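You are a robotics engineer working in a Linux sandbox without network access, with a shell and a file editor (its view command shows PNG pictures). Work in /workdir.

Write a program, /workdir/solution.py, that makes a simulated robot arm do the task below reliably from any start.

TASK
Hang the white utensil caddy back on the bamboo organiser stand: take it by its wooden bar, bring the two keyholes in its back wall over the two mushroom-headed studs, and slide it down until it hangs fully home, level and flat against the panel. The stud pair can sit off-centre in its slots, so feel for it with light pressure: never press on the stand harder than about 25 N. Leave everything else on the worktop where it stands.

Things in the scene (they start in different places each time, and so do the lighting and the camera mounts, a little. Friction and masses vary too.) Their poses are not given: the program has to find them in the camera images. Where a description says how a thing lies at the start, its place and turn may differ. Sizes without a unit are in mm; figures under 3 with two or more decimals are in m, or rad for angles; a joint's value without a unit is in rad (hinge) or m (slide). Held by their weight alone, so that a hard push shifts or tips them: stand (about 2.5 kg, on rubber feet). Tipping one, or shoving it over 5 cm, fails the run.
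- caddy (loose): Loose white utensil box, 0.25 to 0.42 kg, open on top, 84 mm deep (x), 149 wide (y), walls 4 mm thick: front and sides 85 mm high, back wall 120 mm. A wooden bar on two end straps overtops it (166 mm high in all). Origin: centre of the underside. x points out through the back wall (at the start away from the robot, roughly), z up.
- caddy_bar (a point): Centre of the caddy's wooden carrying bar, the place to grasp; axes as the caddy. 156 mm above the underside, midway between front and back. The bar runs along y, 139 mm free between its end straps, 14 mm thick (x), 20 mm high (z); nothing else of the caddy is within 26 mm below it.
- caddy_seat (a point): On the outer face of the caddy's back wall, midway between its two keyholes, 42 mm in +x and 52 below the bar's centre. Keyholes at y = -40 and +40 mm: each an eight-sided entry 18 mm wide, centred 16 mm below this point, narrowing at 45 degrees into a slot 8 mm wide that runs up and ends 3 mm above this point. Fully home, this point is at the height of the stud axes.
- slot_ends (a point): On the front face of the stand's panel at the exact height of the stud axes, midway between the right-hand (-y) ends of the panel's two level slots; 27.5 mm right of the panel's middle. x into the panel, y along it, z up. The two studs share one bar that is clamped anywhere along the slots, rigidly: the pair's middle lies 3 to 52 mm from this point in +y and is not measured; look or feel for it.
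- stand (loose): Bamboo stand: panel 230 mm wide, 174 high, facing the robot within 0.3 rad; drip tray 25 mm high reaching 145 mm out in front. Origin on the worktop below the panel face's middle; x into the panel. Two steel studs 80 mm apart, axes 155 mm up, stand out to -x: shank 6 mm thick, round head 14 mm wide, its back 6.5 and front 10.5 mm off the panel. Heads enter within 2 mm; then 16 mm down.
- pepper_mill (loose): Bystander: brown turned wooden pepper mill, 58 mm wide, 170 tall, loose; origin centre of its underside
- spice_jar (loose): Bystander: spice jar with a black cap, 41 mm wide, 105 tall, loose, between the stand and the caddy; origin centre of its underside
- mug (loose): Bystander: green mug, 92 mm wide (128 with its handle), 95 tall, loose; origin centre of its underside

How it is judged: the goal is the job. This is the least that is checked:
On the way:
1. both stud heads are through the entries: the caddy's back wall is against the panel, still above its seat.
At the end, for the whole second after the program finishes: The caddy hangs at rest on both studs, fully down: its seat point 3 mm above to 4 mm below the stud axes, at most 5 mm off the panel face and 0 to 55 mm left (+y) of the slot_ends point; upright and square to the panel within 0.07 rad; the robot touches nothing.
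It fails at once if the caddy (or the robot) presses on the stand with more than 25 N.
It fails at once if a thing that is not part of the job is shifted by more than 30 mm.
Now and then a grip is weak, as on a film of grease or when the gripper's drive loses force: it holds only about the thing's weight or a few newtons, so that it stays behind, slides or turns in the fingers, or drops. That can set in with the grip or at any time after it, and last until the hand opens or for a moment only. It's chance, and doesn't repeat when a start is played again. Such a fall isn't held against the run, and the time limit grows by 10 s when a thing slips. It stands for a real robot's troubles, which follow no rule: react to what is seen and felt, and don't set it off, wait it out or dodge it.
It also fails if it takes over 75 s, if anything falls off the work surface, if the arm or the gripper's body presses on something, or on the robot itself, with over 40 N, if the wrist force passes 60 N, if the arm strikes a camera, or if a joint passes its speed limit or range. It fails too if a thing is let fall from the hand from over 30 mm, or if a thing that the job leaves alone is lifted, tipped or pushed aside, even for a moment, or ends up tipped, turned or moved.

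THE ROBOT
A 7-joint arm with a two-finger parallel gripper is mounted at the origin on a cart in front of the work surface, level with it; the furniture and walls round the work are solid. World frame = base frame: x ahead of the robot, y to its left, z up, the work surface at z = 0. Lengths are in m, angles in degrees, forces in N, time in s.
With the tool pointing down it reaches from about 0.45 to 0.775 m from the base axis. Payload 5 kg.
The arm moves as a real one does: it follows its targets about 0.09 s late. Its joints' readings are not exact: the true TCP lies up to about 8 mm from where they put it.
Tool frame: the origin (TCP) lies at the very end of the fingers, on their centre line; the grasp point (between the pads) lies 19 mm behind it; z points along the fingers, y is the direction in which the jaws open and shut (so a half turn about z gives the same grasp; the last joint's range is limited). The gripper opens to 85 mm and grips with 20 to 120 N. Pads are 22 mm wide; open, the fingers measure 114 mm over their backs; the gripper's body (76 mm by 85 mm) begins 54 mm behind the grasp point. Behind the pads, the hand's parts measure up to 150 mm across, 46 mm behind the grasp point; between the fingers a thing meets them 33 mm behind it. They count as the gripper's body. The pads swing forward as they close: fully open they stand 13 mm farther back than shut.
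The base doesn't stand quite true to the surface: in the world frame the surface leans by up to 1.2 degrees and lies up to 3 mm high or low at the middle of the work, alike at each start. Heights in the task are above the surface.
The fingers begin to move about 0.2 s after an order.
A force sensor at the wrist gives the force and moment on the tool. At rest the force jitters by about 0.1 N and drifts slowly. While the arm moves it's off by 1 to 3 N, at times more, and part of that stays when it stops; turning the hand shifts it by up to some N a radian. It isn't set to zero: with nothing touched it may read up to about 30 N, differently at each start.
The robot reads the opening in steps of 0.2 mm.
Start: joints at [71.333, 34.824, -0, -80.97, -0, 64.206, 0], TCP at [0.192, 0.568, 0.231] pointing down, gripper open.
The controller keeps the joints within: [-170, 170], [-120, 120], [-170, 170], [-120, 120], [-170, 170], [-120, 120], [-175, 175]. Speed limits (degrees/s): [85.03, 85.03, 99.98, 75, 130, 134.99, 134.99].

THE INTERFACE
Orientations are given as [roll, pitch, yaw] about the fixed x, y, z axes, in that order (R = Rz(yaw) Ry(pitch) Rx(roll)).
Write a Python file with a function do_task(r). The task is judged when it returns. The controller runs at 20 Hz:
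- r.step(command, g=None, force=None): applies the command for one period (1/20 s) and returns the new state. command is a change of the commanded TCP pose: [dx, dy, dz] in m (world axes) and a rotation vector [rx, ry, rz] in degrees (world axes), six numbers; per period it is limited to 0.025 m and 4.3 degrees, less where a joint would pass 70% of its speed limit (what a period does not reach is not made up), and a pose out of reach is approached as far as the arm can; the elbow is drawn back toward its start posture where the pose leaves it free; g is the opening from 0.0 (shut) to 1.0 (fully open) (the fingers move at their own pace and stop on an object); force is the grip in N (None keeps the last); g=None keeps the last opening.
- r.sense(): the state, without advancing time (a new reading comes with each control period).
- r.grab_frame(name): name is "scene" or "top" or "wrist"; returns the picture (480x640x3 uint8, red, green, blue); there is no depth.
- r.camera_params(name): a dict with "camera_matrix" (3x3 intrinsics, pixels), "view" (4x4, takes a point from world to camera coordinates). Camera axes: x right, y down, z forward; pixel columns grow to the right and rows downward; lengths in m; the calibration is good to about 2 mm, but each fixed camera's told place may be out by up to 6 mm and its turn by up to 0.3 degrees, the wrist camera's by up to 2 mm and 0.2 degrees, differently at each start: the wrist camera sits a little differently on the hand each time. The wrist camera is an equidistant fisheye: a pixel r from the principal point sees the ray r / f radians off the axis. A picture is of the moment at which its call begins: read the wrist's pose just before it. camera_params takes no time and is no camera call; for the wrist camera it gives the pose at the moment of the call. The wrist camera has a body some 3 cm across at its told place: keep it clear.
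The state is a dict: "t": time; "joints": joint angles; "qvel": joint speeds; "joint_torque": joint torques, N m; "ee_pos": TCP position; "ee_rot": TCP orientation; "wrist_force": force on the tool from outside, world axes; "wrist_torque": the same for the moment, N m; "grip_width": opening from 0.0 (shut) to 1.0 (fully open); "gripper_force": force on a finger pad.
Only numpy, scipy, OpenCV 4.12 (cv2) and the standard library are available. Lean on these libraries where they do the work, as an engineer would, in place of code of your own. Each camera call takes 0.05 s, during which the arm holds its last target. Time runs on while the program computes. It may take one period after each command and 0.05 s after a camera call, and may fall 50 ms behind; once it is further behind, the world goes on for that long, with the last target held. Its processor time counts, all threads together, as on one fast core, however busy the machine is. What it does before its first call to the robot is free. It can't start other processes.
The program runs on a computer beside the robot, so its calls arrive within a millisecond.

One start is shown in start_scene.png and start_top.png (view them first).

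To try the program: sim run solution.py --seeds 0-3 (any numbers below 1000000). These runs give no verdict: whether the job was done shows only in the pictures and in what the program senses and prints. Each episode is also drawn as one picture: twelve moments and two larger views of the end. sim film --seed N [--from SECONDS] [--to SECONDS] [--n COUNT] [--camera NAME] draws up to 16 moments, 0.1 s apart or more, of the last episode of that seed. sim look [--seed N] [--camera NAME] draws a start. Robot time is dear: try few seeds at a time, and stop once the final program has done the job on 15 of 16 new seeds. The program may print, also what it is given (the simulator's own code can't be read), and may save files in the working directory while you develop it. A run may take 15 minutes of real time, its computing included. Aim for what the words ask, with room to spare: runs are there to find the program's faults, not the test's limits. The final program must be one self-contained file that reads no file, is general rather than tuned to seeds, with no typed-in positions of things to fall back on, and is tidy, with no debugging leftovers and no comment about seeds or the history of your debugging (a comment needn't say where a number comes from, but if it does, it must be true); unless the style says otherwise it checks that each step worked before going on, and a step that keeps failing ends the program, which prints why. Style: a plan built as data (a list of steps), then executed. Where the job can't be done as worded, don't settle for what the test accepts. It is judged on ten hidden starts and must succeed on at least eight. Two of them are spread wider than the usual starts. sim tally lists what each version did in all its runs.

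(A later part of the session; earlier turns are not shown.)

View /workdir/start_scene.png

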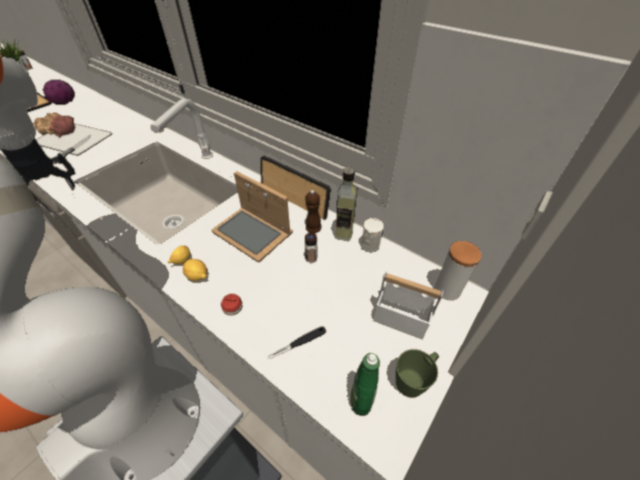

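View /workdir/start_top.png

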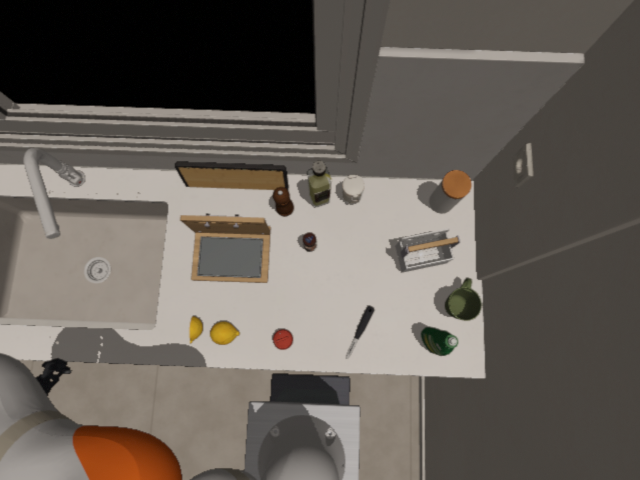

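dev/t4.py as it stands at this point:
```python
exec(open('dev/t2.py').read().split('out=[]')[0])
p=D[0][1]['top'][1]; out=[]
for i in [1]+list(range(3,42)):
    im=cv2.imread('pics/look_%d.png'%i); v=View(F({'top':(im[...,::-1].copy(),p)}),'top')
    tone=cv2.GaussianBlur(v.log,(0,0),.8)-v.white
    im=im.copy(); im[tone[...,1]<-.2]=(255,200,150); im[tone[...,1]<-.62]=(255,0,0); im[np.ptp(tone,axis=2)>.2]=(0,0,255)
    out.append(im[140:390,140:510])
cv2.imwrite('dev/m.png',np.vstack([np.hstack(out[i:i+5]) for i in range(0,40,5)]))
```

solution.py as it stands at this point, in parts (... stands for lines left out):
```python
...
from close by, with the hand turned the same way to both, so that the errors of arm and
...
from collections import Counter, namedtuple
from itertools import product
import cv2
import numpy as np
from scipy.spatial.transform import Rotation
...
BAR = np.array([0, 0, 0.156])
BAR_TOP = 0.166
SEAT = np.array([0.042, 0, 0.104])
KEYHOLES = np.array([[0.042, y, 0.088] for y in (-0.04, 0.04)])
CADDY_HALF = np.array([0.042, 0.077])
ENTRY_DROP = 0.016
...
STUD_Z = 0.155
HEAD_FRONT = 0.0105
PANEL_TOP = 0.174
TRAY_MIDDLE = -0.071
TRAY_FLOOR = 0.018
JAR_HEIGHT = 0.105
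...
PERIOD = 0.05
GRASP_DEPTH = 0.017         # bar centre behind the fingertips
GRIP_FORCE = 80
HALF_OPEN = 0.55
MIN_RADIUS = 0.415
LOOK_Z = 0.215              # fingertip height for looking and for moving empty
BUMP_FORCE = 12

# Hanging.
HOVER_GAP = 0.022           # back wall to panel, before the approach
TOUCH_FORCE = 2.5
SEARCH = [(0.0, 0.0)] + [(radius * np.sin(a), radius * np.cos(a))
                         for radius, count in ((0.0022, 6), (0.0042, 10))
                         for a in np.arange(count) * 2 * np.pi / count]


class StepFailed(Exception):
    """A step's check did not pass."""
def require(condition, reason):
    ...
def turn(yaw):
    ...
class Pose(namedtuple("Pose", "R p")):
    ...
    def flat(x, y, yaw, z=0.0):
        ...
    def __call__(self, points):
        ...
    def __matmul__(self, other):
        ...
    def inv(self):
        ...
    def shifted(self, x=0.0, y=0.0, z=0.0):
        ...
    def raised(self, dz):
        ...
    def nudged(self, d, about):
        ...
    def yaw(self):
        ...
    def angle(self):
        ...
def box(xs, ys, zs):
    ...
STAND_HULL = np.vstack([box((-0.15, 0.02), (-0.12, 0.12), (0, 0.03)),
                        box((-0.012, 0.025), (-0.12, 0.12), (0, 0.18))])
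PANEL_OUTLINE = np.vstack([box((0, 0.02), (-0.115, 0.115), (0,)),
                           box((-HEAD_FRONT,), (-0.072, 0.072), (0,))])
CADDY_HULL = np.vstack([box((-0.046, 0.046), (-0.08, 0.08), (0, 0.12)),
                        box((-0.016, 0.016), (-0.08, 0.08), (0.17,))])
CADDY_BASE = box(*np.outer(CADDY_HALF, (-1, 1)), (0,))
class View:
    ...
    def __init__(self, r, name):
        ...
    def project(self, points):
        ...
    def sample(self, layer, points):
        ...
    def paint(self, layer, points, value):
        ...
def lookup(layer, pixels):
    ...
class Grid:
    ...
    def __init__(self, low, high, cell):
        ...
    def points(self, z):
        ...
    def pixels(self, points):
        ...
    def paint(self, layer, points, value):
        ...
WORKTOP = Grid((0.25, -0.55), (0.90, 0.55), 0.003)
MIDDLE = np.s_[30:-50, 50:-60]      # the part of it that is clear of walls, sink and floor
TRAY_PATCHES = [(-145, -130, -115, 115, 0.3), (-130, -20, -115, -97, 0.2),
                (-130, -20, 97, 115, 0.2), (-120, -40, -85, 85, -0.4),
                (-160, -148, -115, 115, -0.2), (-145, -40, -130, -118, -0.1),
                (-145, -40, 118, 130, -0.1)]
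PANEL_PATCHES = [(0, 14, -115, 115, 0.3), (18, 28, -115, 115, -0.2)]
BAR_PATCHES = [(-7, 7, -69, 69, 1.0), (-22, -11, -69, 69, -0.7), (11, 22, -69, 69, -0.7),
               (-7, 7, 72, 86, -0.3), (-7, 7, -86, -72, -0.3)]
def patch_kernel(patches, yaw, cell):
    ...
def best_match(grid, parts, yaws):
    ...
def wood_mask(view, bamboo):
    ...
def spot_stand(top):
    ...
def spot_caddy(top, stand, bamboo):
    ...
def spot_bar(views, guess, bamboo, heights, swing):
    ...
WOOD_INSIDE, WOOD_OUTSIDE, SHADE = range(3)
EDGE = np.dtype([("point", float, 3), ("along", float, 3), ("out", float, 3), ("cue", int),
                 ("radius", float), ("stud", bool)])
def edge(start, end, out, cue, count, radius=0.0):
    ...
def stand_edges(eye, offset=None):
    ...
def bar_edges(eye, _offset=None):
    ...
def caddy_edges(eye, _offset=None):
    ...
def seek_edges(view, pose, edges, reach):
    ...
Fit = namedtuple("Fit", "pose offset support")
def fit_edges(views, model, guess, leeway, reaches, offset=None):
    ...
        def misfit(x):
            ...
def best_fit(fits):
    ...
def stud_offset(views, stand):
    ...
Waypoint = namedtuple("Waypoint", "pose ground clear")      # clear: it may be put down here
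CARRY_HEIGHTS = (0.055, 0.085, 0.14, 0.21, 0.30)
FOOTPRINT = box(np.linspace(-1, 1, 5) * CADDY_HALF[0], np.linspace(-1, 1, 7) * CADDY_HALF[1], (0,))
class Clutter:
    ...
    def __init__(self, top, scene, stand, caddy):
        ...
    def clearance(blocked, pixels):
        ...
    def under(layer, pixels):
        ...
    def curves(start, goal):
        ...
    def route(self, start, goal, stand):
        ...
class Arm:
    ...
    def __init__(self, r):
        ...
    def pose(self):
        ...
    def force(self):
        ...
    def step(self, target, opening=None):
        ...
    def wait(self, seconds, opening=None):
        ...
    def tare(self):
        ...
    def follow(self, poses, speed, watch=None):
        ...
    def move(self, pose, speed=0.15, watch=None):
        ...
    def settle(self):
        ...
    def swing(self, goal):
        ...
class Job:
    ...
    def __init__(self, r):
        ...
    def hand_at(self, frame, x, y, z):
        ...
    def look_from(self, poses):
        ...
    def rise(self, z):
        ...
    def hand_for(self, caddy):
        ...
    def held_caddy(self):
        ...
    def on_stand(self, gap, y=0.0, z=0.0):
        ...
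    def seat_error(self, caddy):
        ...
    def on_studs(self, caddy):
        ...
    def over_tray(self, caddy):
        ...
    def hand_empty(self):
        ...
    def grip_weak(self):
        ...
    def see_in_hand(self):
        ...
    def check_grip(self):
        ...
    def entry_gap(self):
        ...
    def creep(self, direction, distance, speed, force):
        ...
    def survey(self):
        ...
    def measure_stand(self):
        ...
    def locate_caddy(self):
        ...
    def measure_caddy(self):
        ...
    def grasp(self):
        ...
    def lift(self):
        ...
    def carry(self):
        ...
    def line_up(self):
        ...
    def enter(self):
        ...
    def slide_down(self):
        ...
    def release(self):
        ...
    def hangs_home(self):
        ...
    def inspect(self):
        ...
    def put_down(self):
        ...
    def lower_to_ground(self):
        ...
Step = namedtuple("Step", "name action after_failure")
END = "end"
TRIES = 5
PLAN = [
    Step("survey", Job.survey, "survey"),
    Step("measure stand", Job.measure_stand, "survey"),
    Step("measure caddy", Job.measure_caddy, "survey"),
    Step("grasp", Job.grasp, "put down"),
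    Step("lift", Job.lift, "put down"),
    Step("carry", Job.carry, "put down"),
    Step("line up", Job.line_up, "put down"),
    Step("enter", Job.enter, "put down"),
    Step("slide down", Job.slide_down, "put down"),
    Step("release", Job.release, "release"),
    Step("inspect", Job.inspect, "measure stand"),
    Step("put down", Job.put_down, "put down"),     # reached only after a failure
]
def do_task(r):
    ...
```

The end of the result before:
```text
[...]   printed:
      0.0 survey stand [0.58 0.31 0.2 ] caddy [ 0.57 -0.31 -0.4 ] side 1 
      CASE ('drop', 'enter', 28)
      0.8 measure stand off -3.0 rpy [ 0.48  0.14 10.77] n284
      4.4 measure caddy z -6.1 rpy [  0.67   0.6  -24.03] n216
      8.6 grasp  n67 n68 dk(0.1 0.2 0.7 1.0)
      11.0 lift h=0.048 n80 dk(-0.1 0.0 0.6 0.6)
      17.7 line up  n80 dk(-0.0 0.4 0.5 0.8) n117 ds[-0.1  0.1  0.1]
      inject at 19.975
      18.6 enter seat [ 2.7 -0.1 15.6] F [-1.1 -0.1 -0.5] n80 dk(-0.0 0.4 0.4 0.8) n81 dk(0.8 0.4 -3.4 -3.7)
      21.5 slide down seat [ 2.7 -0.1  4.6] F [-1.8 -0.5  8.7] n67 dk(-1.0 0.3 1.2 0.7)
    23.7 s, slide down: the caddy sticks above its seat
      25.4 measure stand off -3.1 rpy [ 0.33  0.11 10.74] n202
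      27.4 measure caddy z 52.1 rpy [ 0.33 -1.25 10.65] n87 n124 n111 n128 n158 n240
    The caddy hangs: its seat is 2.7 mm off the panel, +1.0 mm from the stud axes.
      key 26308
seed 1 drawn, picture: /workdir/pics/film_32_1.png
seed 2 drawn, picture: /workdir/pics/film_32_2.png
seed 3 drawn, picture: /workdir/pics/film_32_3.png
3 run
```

```bash
cd /workdir; awk 'length>100{print FILENAME": "FNR": "length}' solution.py; sed -n '/^# ------.* the route/,$p' solution.py
```

```text
solution.py: 414: 101
solution.py: 470: 103
solution.py: 668: 101
solution.py: 709: 101
solution.py: 719: 102
solution.py: 807: 101
solution.py: 937: 102
# ---------------------------------------------------------------- the route across the worktop

Waypoint = namedtuple("Waypoint", "pose ground clear")      # clear: it may be put down here
CARRY_HEIGHTS = (0.055, 0.085, 0.14, 0.21, 0.30)
FOOTPRINT = box(np.linspace(-1, 1, 5) * CADDY_HALF[0], np.linspace(-1, 1, 7) * CADDY_HALF[1], (0,))


class Clutter:
    """What else stands on the worktop, carved from the two fixed cameras' silhouettes."""

    def __init__(self, top, scene, stand, caddy):
        self.stand_seen = stand
        # Shade may be a shadow or a pale thing; only what is dark or coloured is sure to be a thing.
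        tones = [cv2.GaussianBlur(view.log, (0, 0), 0.8) - view.white for view in (top, scene)]
        shade, not_bare = (((t[..., 1] < -0.17) | (np.ptp(t, axis=2) > 0.15)).astype(np.uint8)
                           for t in tones)
        light = np.exp(tones[0][..., 1])
        black = np.percentile(top.sample(light, WORKTOP.points(0)[MIDDLE]), 0.3)
        things = ((light < black + 0.45 * (1 - black))
                  | (np.ptp(tones[0], axis=2) > 0.22)).astype(np.uint8)
        for hull in (stand(STAND_HULL), caddy(CADDY_HULL)):
            top.paint(things, hull, 0)
            top.paint(shade, hull, 0)
            scene.paint(not_bare, hull, 1)
        things = cv2.morphologyEx(things, cv2.MORPH_OPEN, np.ones((3, 3)))
        things |= cv2.dilate(things, np.ones((5, 5))) & shade
        not_bare = cv2.dilate(not_bare, np.ones((5, 5)))
        self.ground = top.sample(things, WORKTOP.points(0))
        self.doubtful = top.sample(shade, WORKTOP.points(0.03)).astype(np.float32)
        # A column is taken to be filled up to where either camera sees past it.
        layer, filled = 0.01, np.ones_like(self.ground)
        self.height = np.zeros(filled.shape)
        for z in np.arange(layer, 0.27, layer):
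            points = WORKTOP.points(z)
            filled &= top.sample(things, points) & scene.sample(not_bare, points)
            self.height += layer * filled
        # That overrates small things which the scene camera sees against others. Seen from
        # above, a long narrow thing is lying flat, and a compact one is no taller than the jar.
        count, labels = cv2.connectedComponents(self.ground)
        half_width = cv2.distanceTransform(self.ground, cv2.DIST_L2, 5) * WORKTOP.cell
        for label in range(1, count):
            blob = labels == label
            length = max(cv2.minAreaRect(np.argwhere(blob))[1]) * WORKTOP.cell
            if length > 0.085 and half_width[blob].max() < 0.0215:
                self.height[blob] = np.minimum(self.height[blob], 0.03)
            elif length < 0.075:
                self.height[blob] = np.minimum(self.height[blob], JAR_HEIGHT)

    @staticmethod
    def clearance(blocked, pixels):
        distance = cv2.distanceTransform(1 - blocked, cv2.DIST_L2, 5) * WORKTOP.cell
        return Clutter.under(distance, pixels).min(-1)

    @staticmethod
    def under(layer, pixels):
        return lookup(layer, pixels.reshape(len(pixels), -1, 2)).reshape(pixels.shape[:-1])

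    @staticmethod
    def curves(start, goal):
        """Cubic curves (x, y, yaw) from start to goal that bow more or less toward the robot."""
        first, last = (np.r_[pose.p[:2], pose.yaw] for pose in (start, goal))
        controls = np.array([
            [first, first + (last - first) * (0, y1, a1) + (x1, 0, 0),
             last - (last - first) * (0, y2, a2) + (x2, 0, 0), last]
            for x1, y1, x2, y2, (a1, a2) in product(
                (0, -0.05, -0.1, -0.15, -0.22, -0.3), (0, 0.33, 0.6),
                (0.05, 0, -0.04, -0.09, -0.16), (0.1, 0.33, 0.6), ((0, 0.6), (0.3, 0.3), (1, 0)))])
        u = np.linspace(0, 1, 41)[:, None]
        return np.hstack([(1 - u) ** 3, 3 * u * (1 - u) ** 2, 3 * u ** 2 * (1 - u), u ** 3]) @ controls

    def route(self, start, goal, stand):
        """Waypoints for the caddy: the best free curve at the lowest height that has one."""
        paths = self.curves(start, goal)
        # The map is the fixed cameras'; the stand, seen in both, ties the arm's frame to it.
        to_map = Pose(np.eye(3), self.stand_seen.p - stand.p)
        spots = ((paths[..., 0] + 1j * paths[..., 1])[..., None]
                 + np.exp(1j * paths[..., 2:]) * (FOOTPRINT[:, 0] + 1j * FOOTPRINT[:, 1]))
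        pixels = WORKTOP.pixels(np.stack([spots.real, spots.imag], -1) + to_map.p[:2])
        travel = np.abs(np.diff(spots, axis=1, prepend=spots[:, :1])).max(-1).cumsum(1)
        radius = np.hypot(paths[..., 0], paths[..., 1])
        margin = np.minimum(0.018, 0.002 + 0.3 * np.minimum(travel, travel[:, -1:] - travel))
        exposure = (self.under(self.ground, pixels).max(-1)
                    + self.under(self.doubtful, pixels).mean(-1)).mean(1)
        for height in CARRY_HEIGHTS:
            blocked = (self.height > height - 0.018).astype(np.uint8)
            if height < PANEL_TOP + 0.02:
                WORKTOP.paint(blocked, to_map(stand(PANEL_OUTLINE)), 1)
            for pose in (start, goal):
                WORKTOP.paint(blocked, to_map(pose(CADDY_BASE * 1.15)), 0)
            clearance = self.clearance(blocked, pixels)
            nearest = min(MIN_RADIUS - 0.3 * height, *radius[0, [0, -1]])     # nearer when higher
            free = ((radius > nearest - 1e-6) & (clearance >= margin)).all(1)
            if free.any():
                break
        require(free.any(), "there is no free route to the stand")
        cost = travel[:, -1] * (1 + 2 * exposure) + 10 * np.maximum(0.05 - clearance, 0).mean(1)
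        best = np.where(free, cost, np.inf).argmin()
        occupied = self.ground.copy()
        WORKTOP.paint(occupied, to_map(stand(STAND_HULL)), 1)
        clear = self.clearance(occupied, pixels[best]) > 0.02
        clear[[0, -1]] = True
        ground = np.linspace(start.p[2], stand.p[2], len(clear))
        return [Waypoint(Pose.flat(*place, z=z + height), z, ok)
                for place, z, ok in zip(paths[best], ground, clear)]


# ---------------------------------------------------------------- the arm

class Arm:
    """Smooth moves of the tool, with the wrist force relative to its last rest."""

    def __init__(self, r):
        self.r = r
        self.state = r.sense()
        self.target = self.pose
        self.zero = np.array(self.state["wrist_force"])

    @property
    def pose(self):
        R = Rotation.from_euler("xyz", self.state["ee_rot"], degrees=True).as_matrix()
        return Pose(R, np.array(self.state["ee_pos"]))

    @property
    def force(self):
        return self.state["wrist_force"] - self.zero

    def step(self, target, opening=None):
        spin = Rotation.from_matrix(target.R @ self.target.R.T).as_rotvec(degrees=True)
        self.state = self.r.step(np.r_[target.p - self.target.p, spin], opening, GRIP_FORCE)
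        self.target = target

    def wait(self, seconds, opening=None):
        for _ in range(round(seconds / PERIOD)):
            self.step(self.target, opening)

    def tare(self):
        readings = []
        for _ in range(4):
            self.step(self.target)
            readings.append(self.state["wrist_force"])
        self.zero = np.mean(readings, axis=0)

    def follow(self, poses, speed, watch=None):
        """Pass through the poses, easing in and out; stop on a bump or if watch() is true."""
        poses = [self.target] + list(poses)
        changes = [(b.p - a.p, Rotation.from_matrix(b.R @ a.R.T).as_rotvec())
                   for a, b in zip(poses, poses[1:])]
        times = np.cumsum([0] + [max(np.linalg.norm(shift) / speed, np.linalg.norm(spin), 1e-6)
                                 for shift, spin in changes])
        count = int(max(1.4 * times[-1] + 0.15, 0.3) / PERIOD)
        rate = np.sin(np.linspace(0, np.pi, count + 2)[1:-1]) ** 0.7
        start_force = self.force
        for index in np.interp(rate.cumsum() / rate.sum() * times[-1], times, range(len(poses))):
            i = min(int(index), len(changes) - 1)
            shift, spin = (index - i) * np.array(changes[i])
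            self.step(Pose(Rotation.from_rotvec(spin).as_matrix() @ poses[i].R, poses[i].p + shift))
            if np.linalg.norm(self.force - start_force) > BUMP_FORCE:
                self.step(Pose(self.target.R, self.pose.p))
                raise StepFailed("the hand bumped into something")
            if watch and watch():
                return False
        return True

    def move(self, pose, speed=0.15, watch=None):
        return self.follow([pose], speed, watch)

    def settle(self):
        """Come to rest in free air, and make up what the controller has cut off a move."""
        goal = self.target
        for _ in range(3):
            self.wait(0.25)
            error = goal.inv() @ self.pose
            if np.linalg.norm(error.p) < 0.001 and error.angle < 0.005:
                return
            self.wait(0.2)
            self.target = self.pose
            self.move(goal)
        raise StepFailed("the arm cannot reach its target")

    def swing(self, goal):
        """Move on an arc round the base, which keeps the hand within reach, and settle."""
        ends = []
        for pose in (self.target, goal):
            bearing = np.arctan2(pose.p[1], pose.p[0])
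            ends.append((bearing, Pose.flat(0, 0, -bearing) @ pose))
        (b0, start), (b1, end) = ends
        spin = Rotation.from_matrix(end.R @ start.R.T).as_rotvec()
        self.follow([Pose.flat(0, 0, b0 + u * (b1 - b0))
                     @ Pose(Rotation.from_rotvec(u * spin).as_matrix() @ start.R,
                            start.p + u * (end.p - start.p))
                     for u in np.linspace(0, 1, 21)[1:]], 0.3)
        self.settle()


# ---------------------------------------------------------------- the job

class Job:
    """What is known of the scene, and the steps. A step may return the step to go on with."""

    def __init__(self, r):
        self.r, self.arm = r, Arm(r)
        self.home = self.arm.target
        self.offset = None          # the stud pair's middle, along the panel from its centre
        self.disturbed = False      # the caddy has been let go, and may be anywhere near the hand
        self.engaged = False        # the stud heads are through the keyholes

    # ---- helpers

    def hand_at(self, frame, x, y, z):
        """Tool pose in a thing's frame: pointing down, jaws along x, camera toward side * y."""
        R = np.array([[0, self.side, 0], [self.side, 0, 0], [0, 0, -1.0]])
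        return frame @ Pose(R, np.array([x, y, z]))

    def look_from(self, poses):
        views = []
        for pose in poses:
            scale = max(1, MIN_RADIUS / np.linalg.norm(pose.p[:2]))
            self.arm.swing(Pose(pose.R, pose.p * (scale, scale, 1)))
            views.append(View(self.r, "wrist"))
        return views

    def rise(self, z):
        self.arm.move(self.arm.target.raised(max(0, z - self.arm.target.p[2])))

    def hand_for(self, caddy):
        return caddy @ self.in_hand.inv()

    def held_caddy(self):
        return self.arm.pose @ self.in_hand

    def on_stand(self, gap, y=0.0, z=0.0):
        """Caddy pose square to the panel, gap off it, y and z away from hanging fully home."""
        return self.stand.shifted(*(np.array([-gap, self.offset + y, STUD_Z + z]) - SEAT))

    def seat_error(self, caddy):
        """The inverse of on_stand: gap, y and z of a caddy pose."""
        return (self.stand.inv()(caddy(SEAT)) - (0, self.offset, STUD_Z)) * (-1, 1, 1)

    def on_studs(self, caddy):
        gap, y, z = self.seat_error(caddy)
        return abs(gap) < 0.005 and abs(y) < 0.007 and -0.006 < z < ENTRY_DROP + 0.004

    def over_tray(self, caddy):
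        x, y, _ = self.stand.inv()(caddy.p)
        return -0.145 < x < 0 and abs(y) < 0.115

    def hand_empty(self):
        return self.arm.state["grip_width"] < 0.08

    def grip_weak(self):
        return self.hand_empty() or self.arm.state["gripper_force"] < 0.6 * GRIP_FORCE

    def see_in_hand(self):
        """Where the wrist camera sees the held caddy now."""
        views = [View(self.r, "wrist")]
        fits = []
        for slide in (0, 0.006, 0.012, 0.02):
            rough = fit_edges(views, bar_edges, self.held_caddy().raised(-slide),
                              (0.003, 0.01, 0.01, 0.05, 0.01, 0.02), (10, 5))
            fits.append(fit_edges(views, caddy_edges, rough.pose,
                                  (0.003, 0.005, 0.005, 0.05, 0.02, 0.02), (5, 3, 2)))
            if fits[-1].support >= 62:
                break
        return best_fit(fits)

    def check_grip(self):
        """The grip must be firm. A small shift in the fingers is allowed for, a large one is not."""
        require(not self.hand_empty(), "the caddy has left the fingers")
        require(not self.grip_weak(), "the grip has lost its force")
        seen = self.see_in_hand()
        moved = np.abs(seen.pose(KEYHOLES) - self.held_caddy()(KEYHOLES)).max()
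        require(seen.support > 25, "the caddy cannot be made out in the hand")
        require(moved < 0.004, f"the caddy has moved {1000 * moved:.0f} mm in the fingers")
        if moved > 0.0015:
            self.in_hand = self.arm.pose.inv() @ seen.pose

    def entry_gap(self):
        """How far off the panel the camera sees the held caddy's farther keyhole."""
        require(not self.hand_empty(), "the caddy fell at the studs")
        return -(self.stand.inv() @ self.see_in_hand().pose)(KEYHOLES)[:, 0].min()

    def creep(self, direction, distance, speed, force):
        """Move slowly along a direction until something pushes back; true if it does."""
        start = self.arm.target
        for travel in np.arange(0, distance, speed * PERIOD) + speed * PERIOD:
            self.arm.step(Pose(start.R, start.p + travel * direction))
            if -self.arm.force @ direction > force:
                self.arm.step(Pose(start.R, self.arm.pose.p))
                return True
            if self.hand_empty():
                break
        return False

    # ---- steps

    def survey(self):
        """Find stand, caddy and clutter with the fixed cameras, the arm out of their way."""
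        if np.linalg.norm(self.arm.target.p - self.home.p) > 0.01:
            self.rise(0.27)
            self.arm.swing(self.home.raised(0.04))
        top, scene = View(self.r, "top"), View(self.r, "scene")
        self.stand, self.bamboo = spot_stand(top)
        caddy = spot_caddy(top, self.stand, self.bamboo)
        require(caddy or self.disturbed, "the caddy's bar is not in the top picture")
        self.caddy = caddy or self.stand.shifted(TRAY_MIDDLE)
        self.clutter = Clutter(top, scene, self.stand, self.caddy)
        # Of the two ways to turn the hand, take the nearer unless the last joint runs out.
        twist = max(pose.yaw - np.arctan2(pose.p[1], pose.p[0]) for pose in (self.stand, self.caddy))
        self.side = 1 if twist < np.radians(68) else -1

    def measure_stand(self):
        z = LOOK_Z + (STUD_Z - SEAT[2] if self.disturbed else 0)       # above a hanging caddy
        self.rise(z)
        views = self.look_from(self.hand_at(self.stand, x, -0.05 * self.side, z)
                               for x in (-0.125, -0.055))
        rough = best_fit(fit_edges(views, stand_edges, self.stand.shifted(x, y),
                                   (0.02, 0.02, 0.005, 0.005, 0.005, 0.1), (16, 10, 6, 3))
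                         for x, y in product((0, -0.008, 0.008, -0.016, 0.016), (-0.006, 0.006))).pose
        offset = self.offset
        if offset is None:
            offset, contrast = stud_offset(views, rough)
            require(contrast > 0.4, "the studs cannot be made out")
        fit = fit_edges(views, stand_edges, rough, (0.02, 0.02, 0.01, 0.03, 0.03, 0.1), (5, 3, 2),
                        offset)
        require(fit.support > 140, "the stand's edges do not fit the wrist pictures")
        self.stand, self.offset = fit.pose, fit.offset

    def locate_caddy(self):
        """Measure the free caddy from above; at the stand it may be hanging, so keep higher."""
        base = STUD_Z - SEAT[2] if self.over_tray(self.caddy) else 0
        level = Pose.flat(*self.caddy(BAR)[:2], self.caddy.yaw, base)
        self.arm.step(self.arm.target, 1.0)
        self.rise(LOOK_Z + base)
        views = self.look_from(self.hand_at(level, x, -0.025 * self.side, LOOK_Z)
                               for x in (-0.05, 0))
        if self.disturbed:      # it may hang, lean on something or have turned as it fell
            heights, swing = (0, 0.015, 0.03, 0.045, 0.06), 0.54
            tilts, pitches = (0.02, 0.15), np.arange(-0.3, 0.31, 0.05)
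        else:
            heights, swing, tilts, pitches = (-0.006, 0.003), 0.18, (0.03,), (0,)
        bar = best_fit(fit_edges(views, bar_edges, rough, (0.01, 0.01, 0.01, tilt, 0.01, 0.1),
                                 (14, 7, 3))
                       for rough in spot_bar(views, level, self.bamboo, heights, swing)
                       for tilt in tilts)
        fit = best_fit(fit_edges(views, caddy_edges, bar.pose.nudged((0, 0, 0, 0, pitch, 0), BAR),
                                 (0.005, 0.005, 0.005, 0.05, 0.03, 0.05), (4, 2))
                       for pitch in pitches)
        require(fit.support > 140, "the caddy's edges do not fit the wrist pictures")
        self.caddy = fit.pose

    def measure_caddy(self):
        self.locate_caddy()
        self.engaged = self.on_studs(self.caddy)
        if self.engaged and self.hangs_home():
            return END

    def grasp(self):
        grasp = self.hand_at(self.caddy, 0, 0, BAR[2] - GRASP_DEPTH)
        self.in_hand, self.route = grasp.inv() @ self.caddy, []
        self.arm.step(self.arm.target, HALF_OPEN)
        self.arm.move(grasp.shifted(z=-0.04))
        self.arm.move(grasp, 0.08)
        self.arm.wait(0.1)
        self.arm.wait(0.8, 0.0)
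        require(0.1 < self.arm.state["grip_width"] < 0.22, "the fingers did not close on the bar")
        # The pads centre and square the bar, but leave y, z and roll as they were measured.
        fit = fit_edges([View(self.r, "wrist")], caddy_edges, self.held_caddy(),
                        (0.003, 1e-4, 1e-4, 0.002, 0.02, 0.02), (6, 3, 2))
        self.in_hand = self.arm.pose.inv() @ fit.pose
        self.check_grip()
        if self.engaged:
            return "slide down"

    def lift(self):
        caddy = self.held_caddy()
        gap = -(self.stand.inv() @ caddy)(CADDY_HULL)[:, 0].max()
        if self.over_tray(caddy) and gap < HOVER_GAP:       # first out from under the studs
            away = self.stand.R @ (gap - HOVER_GAP, 0, 0.002)
            self.arm.move(Pose(self.arm.target.R, self.arm.target.p + away), 0.02)
            caddy = self.arm.target @ self.in_hand
        start = Pose.flat(*caddy(BAR)[:2], caddy.yaw, caddy(CADDY_BASE)[:, 2].min())
        self.route = self.clutter.route(start, self.on_stand(0.036), self.stand)
        self.arm.move(self.hand_for(self.route[0].pose), 0.1, self.grip_weak)
        self.arm.wait(0.15)
        self.check_grip()

    def carry(self):
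        self.arm.follow([self.hand_for(point.pose) for point in self.route], 0.16, self.grip_weak)
        require(not self.grip_weak(), "the grip gave way while carrying")

    def line_up(self):
        """Hold the entries before the studs, and look at both once more."""
        if self.seat_error(self.held_caddy())[2] > 2 * ENTRY_DROP:
            self.arm.move(self.hand_for(self.on_stand(0.036, z=ENTRY_DROP)), 0.12, self.grip_weak)
        self.arm.move(self.hand_for(self.on_stand(HOVER_GAP, z=ENTRY_DROP)), 0.06, self.grip_weak)
        self.arm.settle()
        self.check_grip()
        fit = fit_edges([View(self.r, "wrist")], stand_edges, self.stand,
                        (0.005, 0.005, 0.001, 0.003, 0.003, 0.02), (8, 4, 2), self.offset)
        studs = fit.pose((0, fit.offset, STUD_Z))
        moved = np.linalg.norm(studs - self.stand((0, self.offset, STUD_Z)))
        if fit.support > 50 and moved > 0.0015:
            self.stand, self.offset = fit.pose, fit.offset

    def enter(self):
        """Press lightly toward the panel; if the heads meet the wall, feel round for the entries."""
        inward = self.stand.R[:, 0]
        for y, z in SEARCH:
            self.check_grip()
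            ready = self.hand_for(self.on_stand(HEAD_FRONT + 0.003, y, ENTRY_DROP + z))
            self.arm.move(ready, 0.03)
            self.arm.wait(0.1)
            self.arm.tare()
            if not self.creep(inward, HEAD_FRONT + 0.001, 0.007, TOUCH_FORCE):
                self.creep(inward, 0.005, 0.004, TOUCH_FORCE)
            gap = self.entry_gap()
            if 0.0015 < gap < 0.007:        # the heads are in the entries, but rubbing
                self.creep(inward, gap, 0.003, 2 * TOUCH_FORCE)
                gap = self.entry_gap()
            if gap < 0.0025:
                ease = max(0.0002, 0.001 - gap)     # so that the wall runs free behind the heads
                self.arm.move(Pose(ready.R, self.arm.target.p - ease * inward), 0.02)
                self.engaged = True
            elif gap < 0.007:               # if it will not come away, it is behind the heads
                self.engaged = self.creep(-inward, 0.004, 0.004, 1.5 * TOUCH_FORCE)
            if self.engaged:
                return
            self.arm.move(ready, 0.015)
            self.arm.wait(0.1)
        raise StepFailed("the stud heads do not find the entries")

    def slide_down(self):
        """Lower the caddy, giving way sideways and to the panel, until the studs carry it."""
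        axes = self.stand.R
        self.arm.tare()
        for _ in range(round(8 / PERIOD)):
            force = self.arm.force @ axes
            height = self.seat_error(self.held_caddy())[2]
            if force[2] > (3.0 if height < 0.003 else 6.0) or height < -0.004 or self.hand_empty():
                break
            give = np.clip(1e-4 * (force - np.clip(force, -0.8, 0.8)), -3e-4, 3e-4)
            give[2] = -PERIOD * (0.006 if height > 0.003 and force[2] < 1.5 else 0.003)
            self.arm.step(Pose(self.arm.target.R, self.arm.target.p + axes @ give))
        self.arm.step(Pose(self.arm.target.R, self.arm.pose.p))
        require(not self.hand_empty(), "the caddy left the fingers on the studs")
        self.caddy = self.see_in_hand().pose
        require(self.seat_error(self.caddy)[2] < 0.004, "the caddy sticks above its seat")

    def release(self):
        self.arm.wait(0.6, HALF_OPEN)
        require(self.arm.state["grip_width"] > 0.3, "the fingers did not open")
        self.disturbed = True
        self.arm.move(self.arm.target.shifted(z=-0.06), 0.1)

    def hangs_home(self):
        gap, _, z = self.seat_error(self.caddy)
        return (self.on_studs(self.caddy) and gap < 0.005 and z < 0.0025
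                and (self.stand.inv() @ self.caddy).angle < 0.06)

    def inspect(self):
        self.locate_caddy()
        require(self.hangs_home(), "the caddy does not hang fully home")
        return END

    def put_down(self):
        """After a slip or a knock: set the caddy down on free ground, let go and start afresh."""
        self.arm.wait(0.15)
        if not self.hand_empty() and self.route and not self.engaged:
            self.lower_to_ground()
        self.caddy = self.held_caddy()
        self.release()
        stand_may_have_moved = self.over_tray(self.caddy) and (self.route or self.engaged)
        return "measure stand" if stand_may_have_moved else "measure caddy"

    def lower_to_ground(self):
        caddy = self.held_caddy()
        distances = [np.linalg.norm((point.pose.p - caddy.p)[:2]) for point in self.route]
        here = int(np.argmin(distances))
        there = min((i for i, point in enumerate(self.route) if point.clear),
                    key=lambda i: abs(i - here))
        if self.over_tray(self.route[there].pose):
            there = len(self.route) - 1
        way = np.linspace(here, there, abs(there - here) + 1).round().astype(int)[1:]
        poses = [self.route[i].pose for i in way]
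        floor = self.route[there].ground
        if there == len(self.route) - 1:
            z = (poses[-1] if poses else caddy).p[2] - self.stand.p[2]
            poses.append(self.stand.shifted(TRAY_MIDDLE, 0.5 * self.offset, z))
            floor = self.stand.p[2] + TRAY_FLOOR
        if poses:
            self.arm.follow(map(self.hand_for, poses), 0.12, self.hand_empty)
            self.arm.wait(0.15)
        if not self.hand_empty():
            spare = self.see_in_hand().pose(CADDY_BASE)[:, 2].min() - floor
            self.arm.move(self.arm.target.raised(-max(0, spare - 0.007)), 0.08, self.hand_empty)
            self.arm.wait(0.1)
            self.arm.tare()
            self.creep(np.array([0, 0, -1.0]), min(spare, 0.007) - 0.001, 0.006, 2.0)


Step = namedtuple("Step", "name action after_failure")
END = "end"
TRIES = 5
PLAN = [
    Step("survey", Job.survey, "survey"),
    Step("measure stand", Job.measure_stand, "survey"),
    Step("measure caddy", Job.measure_caddy, "survey"),
    Step("grasp", Job.grasp, "put down"),
    Step("lift", Job.lift, "put down"),
    Step("carry", Job.carry, "put down"),
    Step("line up", Job.line_up, "put down"),
    Step("enter", Job.enter, "put down"),
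    Step("slide down", Job.slide_down, "put down"),
    Step("release", Job.release, "release"),
    Step("inspect", Job.inspect, "measure stand"),
    Step("put down", Job.put_down, "put down"),     # reached only after a failure
]


def do_task(r):
    job, failures = Job(r), Counter()
    order = {step.name: i for i, step in enumerate(PLAN)}
    name = PLAN[0].name
    while name != END:
        step = PLAN[order[name]]
        try:
            name = step.action(job) or PLAN[order[name] + 1].name
        except StepFailed as reason:
            failures[step.name] += 1
            print(f"{r.sense()['t']:.1f} s, {step.name}: {reason}")
            if failures[step.name] >= TRIES:
                print(f"Giving up: the step '{step.name}' has failed {TRIES} times.")
                return
            name = step.after_failure
    gap, y, z = 1000 * job.seat_error(job.caddy)
    print(f"The caddy hangs: its seat is {gap:.1f} mm off the panel, {z:+.1f} mm from the stud axes.")
```

```bash
cd /workdir; python3 - <<'E'
s=open('/workdir/solution.py').read()
def rep(a,b):
    global s
    assert s.count(a)==1,a
    s=s.replace(a,b)
a=s.index("    def __init__(self, top, scene, stand, caddy):"); b=s.index("    @staticmethod\n    def clearance")
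s=s[:a]+'''    def __init__(self, top, scene, stand, caddy):
        self.stand_seen = stand
        things, shade = self.silhouettes(top)
        _, not_bare = self.silhouettes(scene)
        for hull in (stand(STAND_HULL), caddy(CADDY_HULL)):
            top.paint(things, hull, 0)
            top.paint(shade, hull, 0)
            scene.paint(not_bare, hull, 1)
        things = cv2.morphologyEx(things, cv2.MORPH_OPEN, np.ones((3, 3)))
        things |= cv2.dilate(things, np.ones((5, 5))) & shade
        not_bare = cv2.dilate(not_bare, np.ones((5, 5)))
        self.ground = top.sample(things, WORKTOP.points(0))
        self.doubtful = top.sample(shade, WORKTOP.points(0.03)).astype(np.float32)
        # A column is taken to be filled up to where either camera sees past it.
        layer, filled = 0.01, np.ones_like(self.ground)
        self.height = np.zeros(filled.shape)
        for z in np.arange(layer, 0.27, layer):
            points = WORKTOP.points(z)
            filled &= top.sample(things, points) & scene.sample(not_bare, points)
            self.height += layer * filled
        self.cap_small_things()

    @staticmethod
    def silhouettes(view):
        """What is surely a thing (dark or coloured), and what may be one or only a shadow."""
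        tone = cv2.GaussianBlur(view.log, (0, 0), 0.8) - view.white
        light, colour = np.exp(tone[..., 1]), np.ptp(tone, axis=2)
        black = np.percentile(view.sample(light, WORKTOP.points(0)[MIDDLE]), 0.3)
        sure = (light < black + 0.45 * (1 - black)) | (colour > 0.22)
        return sure.astype(np.uint8), ((light < 0.84) | (colour > 0.15)).astype(np.uint8)

    def cap_small_things(self):
        """Carving overrates what the scene camera sees against other things. Seen from above,
        a long narrow thing is lying flat, and a compact one is no taller than the spice jar."""
        count, labels = cv2.connectedComponents(self.ground)
        half_width = cv2.distanceTransform(self.ground, cv2.DIST_L2, 5) * WORKTOP.cell
        for label in range(1, count):
            blob = labels == label
            length = max(cv2.minAreaRect(np.argwhere(blob))[1]) * WORKTOP.cell
            if length > 0.085 and half_width[blob].max() < 0.0215:
                self.height[blob] = np.minimum(self.height[blob], 0.03)
            elif length < 0.075:
                self.height[blob] = np.minimum(self.height[blob], JAR_HEIGHT)

'''+s[b:]
rep("        return np.hstack([(1 - u) ** 3, 3 * u * (1 - u) ** 2, 3 * u ** 2 * (1 - u), u ** 3]) @ controls",
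    "        basis = np.hstack([(1 - u) ** 3, 3 * u * (1 - u) ** 2, 3 * u ** 2 * (1 - u), u ** 3])\n        return basis @ controls")
rep("                return False\n        return True\n\n    def move","                return\n\n    def move")
rep("        return self.follow([pose], speed, watch)","        self.follow([pose], speed, watch)")
rep('''        self.offset = None          #''','''        self.stand = self.caddy = None      # poses, as last measured
        self.bamboo = self.clutter = None
        self.side = 1               # which end of the bar the wrist camera is over
        self.in_hand = None         # the caddy's pose in the tool frame
        self.route = []
        self.offset = None          #''')
rep('"""The grip must be firm. A small shift in the fingers is allowed for, a large one is not."""','"""The grip must be firm. A small shift in the fingers is allowed for, not a large one."""')
rep("twist = max(pose.yaw - np.arctan2(pose.p[1], pose.p[0]) for pose in (self.stand, self.caddy))","twist = max(pose.yaw - pose.bearing for pose in (self.stand, self.caddy))")
rep('''    @property
    def angle''','''    @property
    def bearing(self):
        """Direction from the robot's base."""
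        return np.arctan2(self.p[1], self.p[0])

    @property
    def angle''')
rep('''        ends = []
        for pose in (self.target, goal):
            bearing = np.arctan2(pose.p[1], pose.p[0])
            ends.append((bearing, Pose.flat(0, 0, -bearing) @ pose))
        (b0, start), (b1, end) = ends
''','''        b0, b1 = self.target.bearing, goal.bearing
        start, end = Pose.flat(0, 0, -b0) @ self.target, Pose.flat(0, 0, -b1) @ goal
''')
rep('''        rough = best_fit(fit_edges(views, stand_edges, self.stand.shifted(x, y),''','''        starts = product((0, -0.008, 0.008, -0.016, 0.016), (-0.006, 0.006))
        rough = best_fit(fit_edges(views, stand_edges, self.stand.shifted(x, y),''')
rep("for x, y in product((0, -0.008, 0.008, -0.016, 0.016), (-0.006, 0.006))).pose","for x, y in starts).pose")
rep("if the heads meet the wall, feel round for the entries.","if the heads meet the wall, feel for the entries.")
rep('''    gap, y, z = 1000 * job.seat_error(job.caddy)
    print(f"The caddy hangs: its seat is {gap:.1f} mm off the panel, {z:+.1f} mm from the stud axes.")''',
'''    gap, _, z = 1000 * job.seat_error(job.caddy)
    tilt = (job.stand.inv() @ job.caddy).angle
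    print(f"The caddy hangs: seat {gap:.1f} mm off the panel and {z:+.1f} mm from the stud axes, "
          f"{tilt:.3f} rad from square.")''')
rep("self.arm.wait(0.8, 0.0)","self.arm.wait(0.8, opening=0.0)")
rep("self.arm.wait(0.6, HALF_OPEN)","self.arm.wait(0.6, opening=HALF_OPEN)")
s=s.replace("self.on_stand(0.036","self.on_stand(CARRY_GAP")
rep("HOVER_GAP = 0.022           # back wall to panel, before the approach","CARRY_GAP = 0.036           # back wall to panel, at the end of the route\nHOVER_GAP = 0.022           # and for the last look")
rep("            self.arm.move(self.hand_for(self.on_stand(CARRY_GAP, z=ENTRY_DROP)), 0.12, self.grip_weak)","            lowered = self.on_stand(CARRY_GAP, z=ENTRY_DROP)\n            self.arm.move(self.hand_for(lowered), 0.12, self.grip_weak)")
rep("SEARCH = [","# Places (y, z) at which to try for the entries: the measured one, then two rings round it.\nSEARCH = [")
open('/workdir/solution.py','w').write(s)
E
awk 'length>100{print FILENAME": "FNR": "length}' solution.py; wc -l solution.py; grep -c "^def \|^class " solution.py;  grep "^def \|^class " solution.py | sort | uniq -d
cat > dev/t4.py <<'E'
exec(open('dev/t2.py').read().split('out=[]')[0])
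p=D[0][1]['top'][1]; out=[]
for i in [6,13,15,20,21,23,25,34,35,36,38,41]:
    im=cv2.imread('pics/look_%d.png'%i); v=View(F({'top':(im[...,::-1].copy(),p)}),'top')
    things,shade=Clutter.silhouettes(v); things = cv2.morphologyEx(things, cv2.MORPH_OPEN, np.ones((3, 3))); things |= cv2.dilate(things, np.ones((5, 5))) & shade
    im=cv2.resize(im[160:360,220:420],None,fx=2.4,fy=2.4,interpolation=cv2.INTER_CUBIC); m=cv2.resize(things[160:360,220:420],None,fx=2.4,fy=2.4,interpolation=cv2.INTER_NEAREST)
    cv2.drawContours(im,cv2.findContours(m,cv2.RETR_LIST,1)[0],-1,(0,0,255)); out.append(im)
cv2.imwrite('dev/m.png',np.vstack([np.hstack(out[i:i+4]) for i in range(0,12,4)]))
E
python3 dev/t4.py
```

View /workdir/dev/m.png

```text
956 solution.py
26
```

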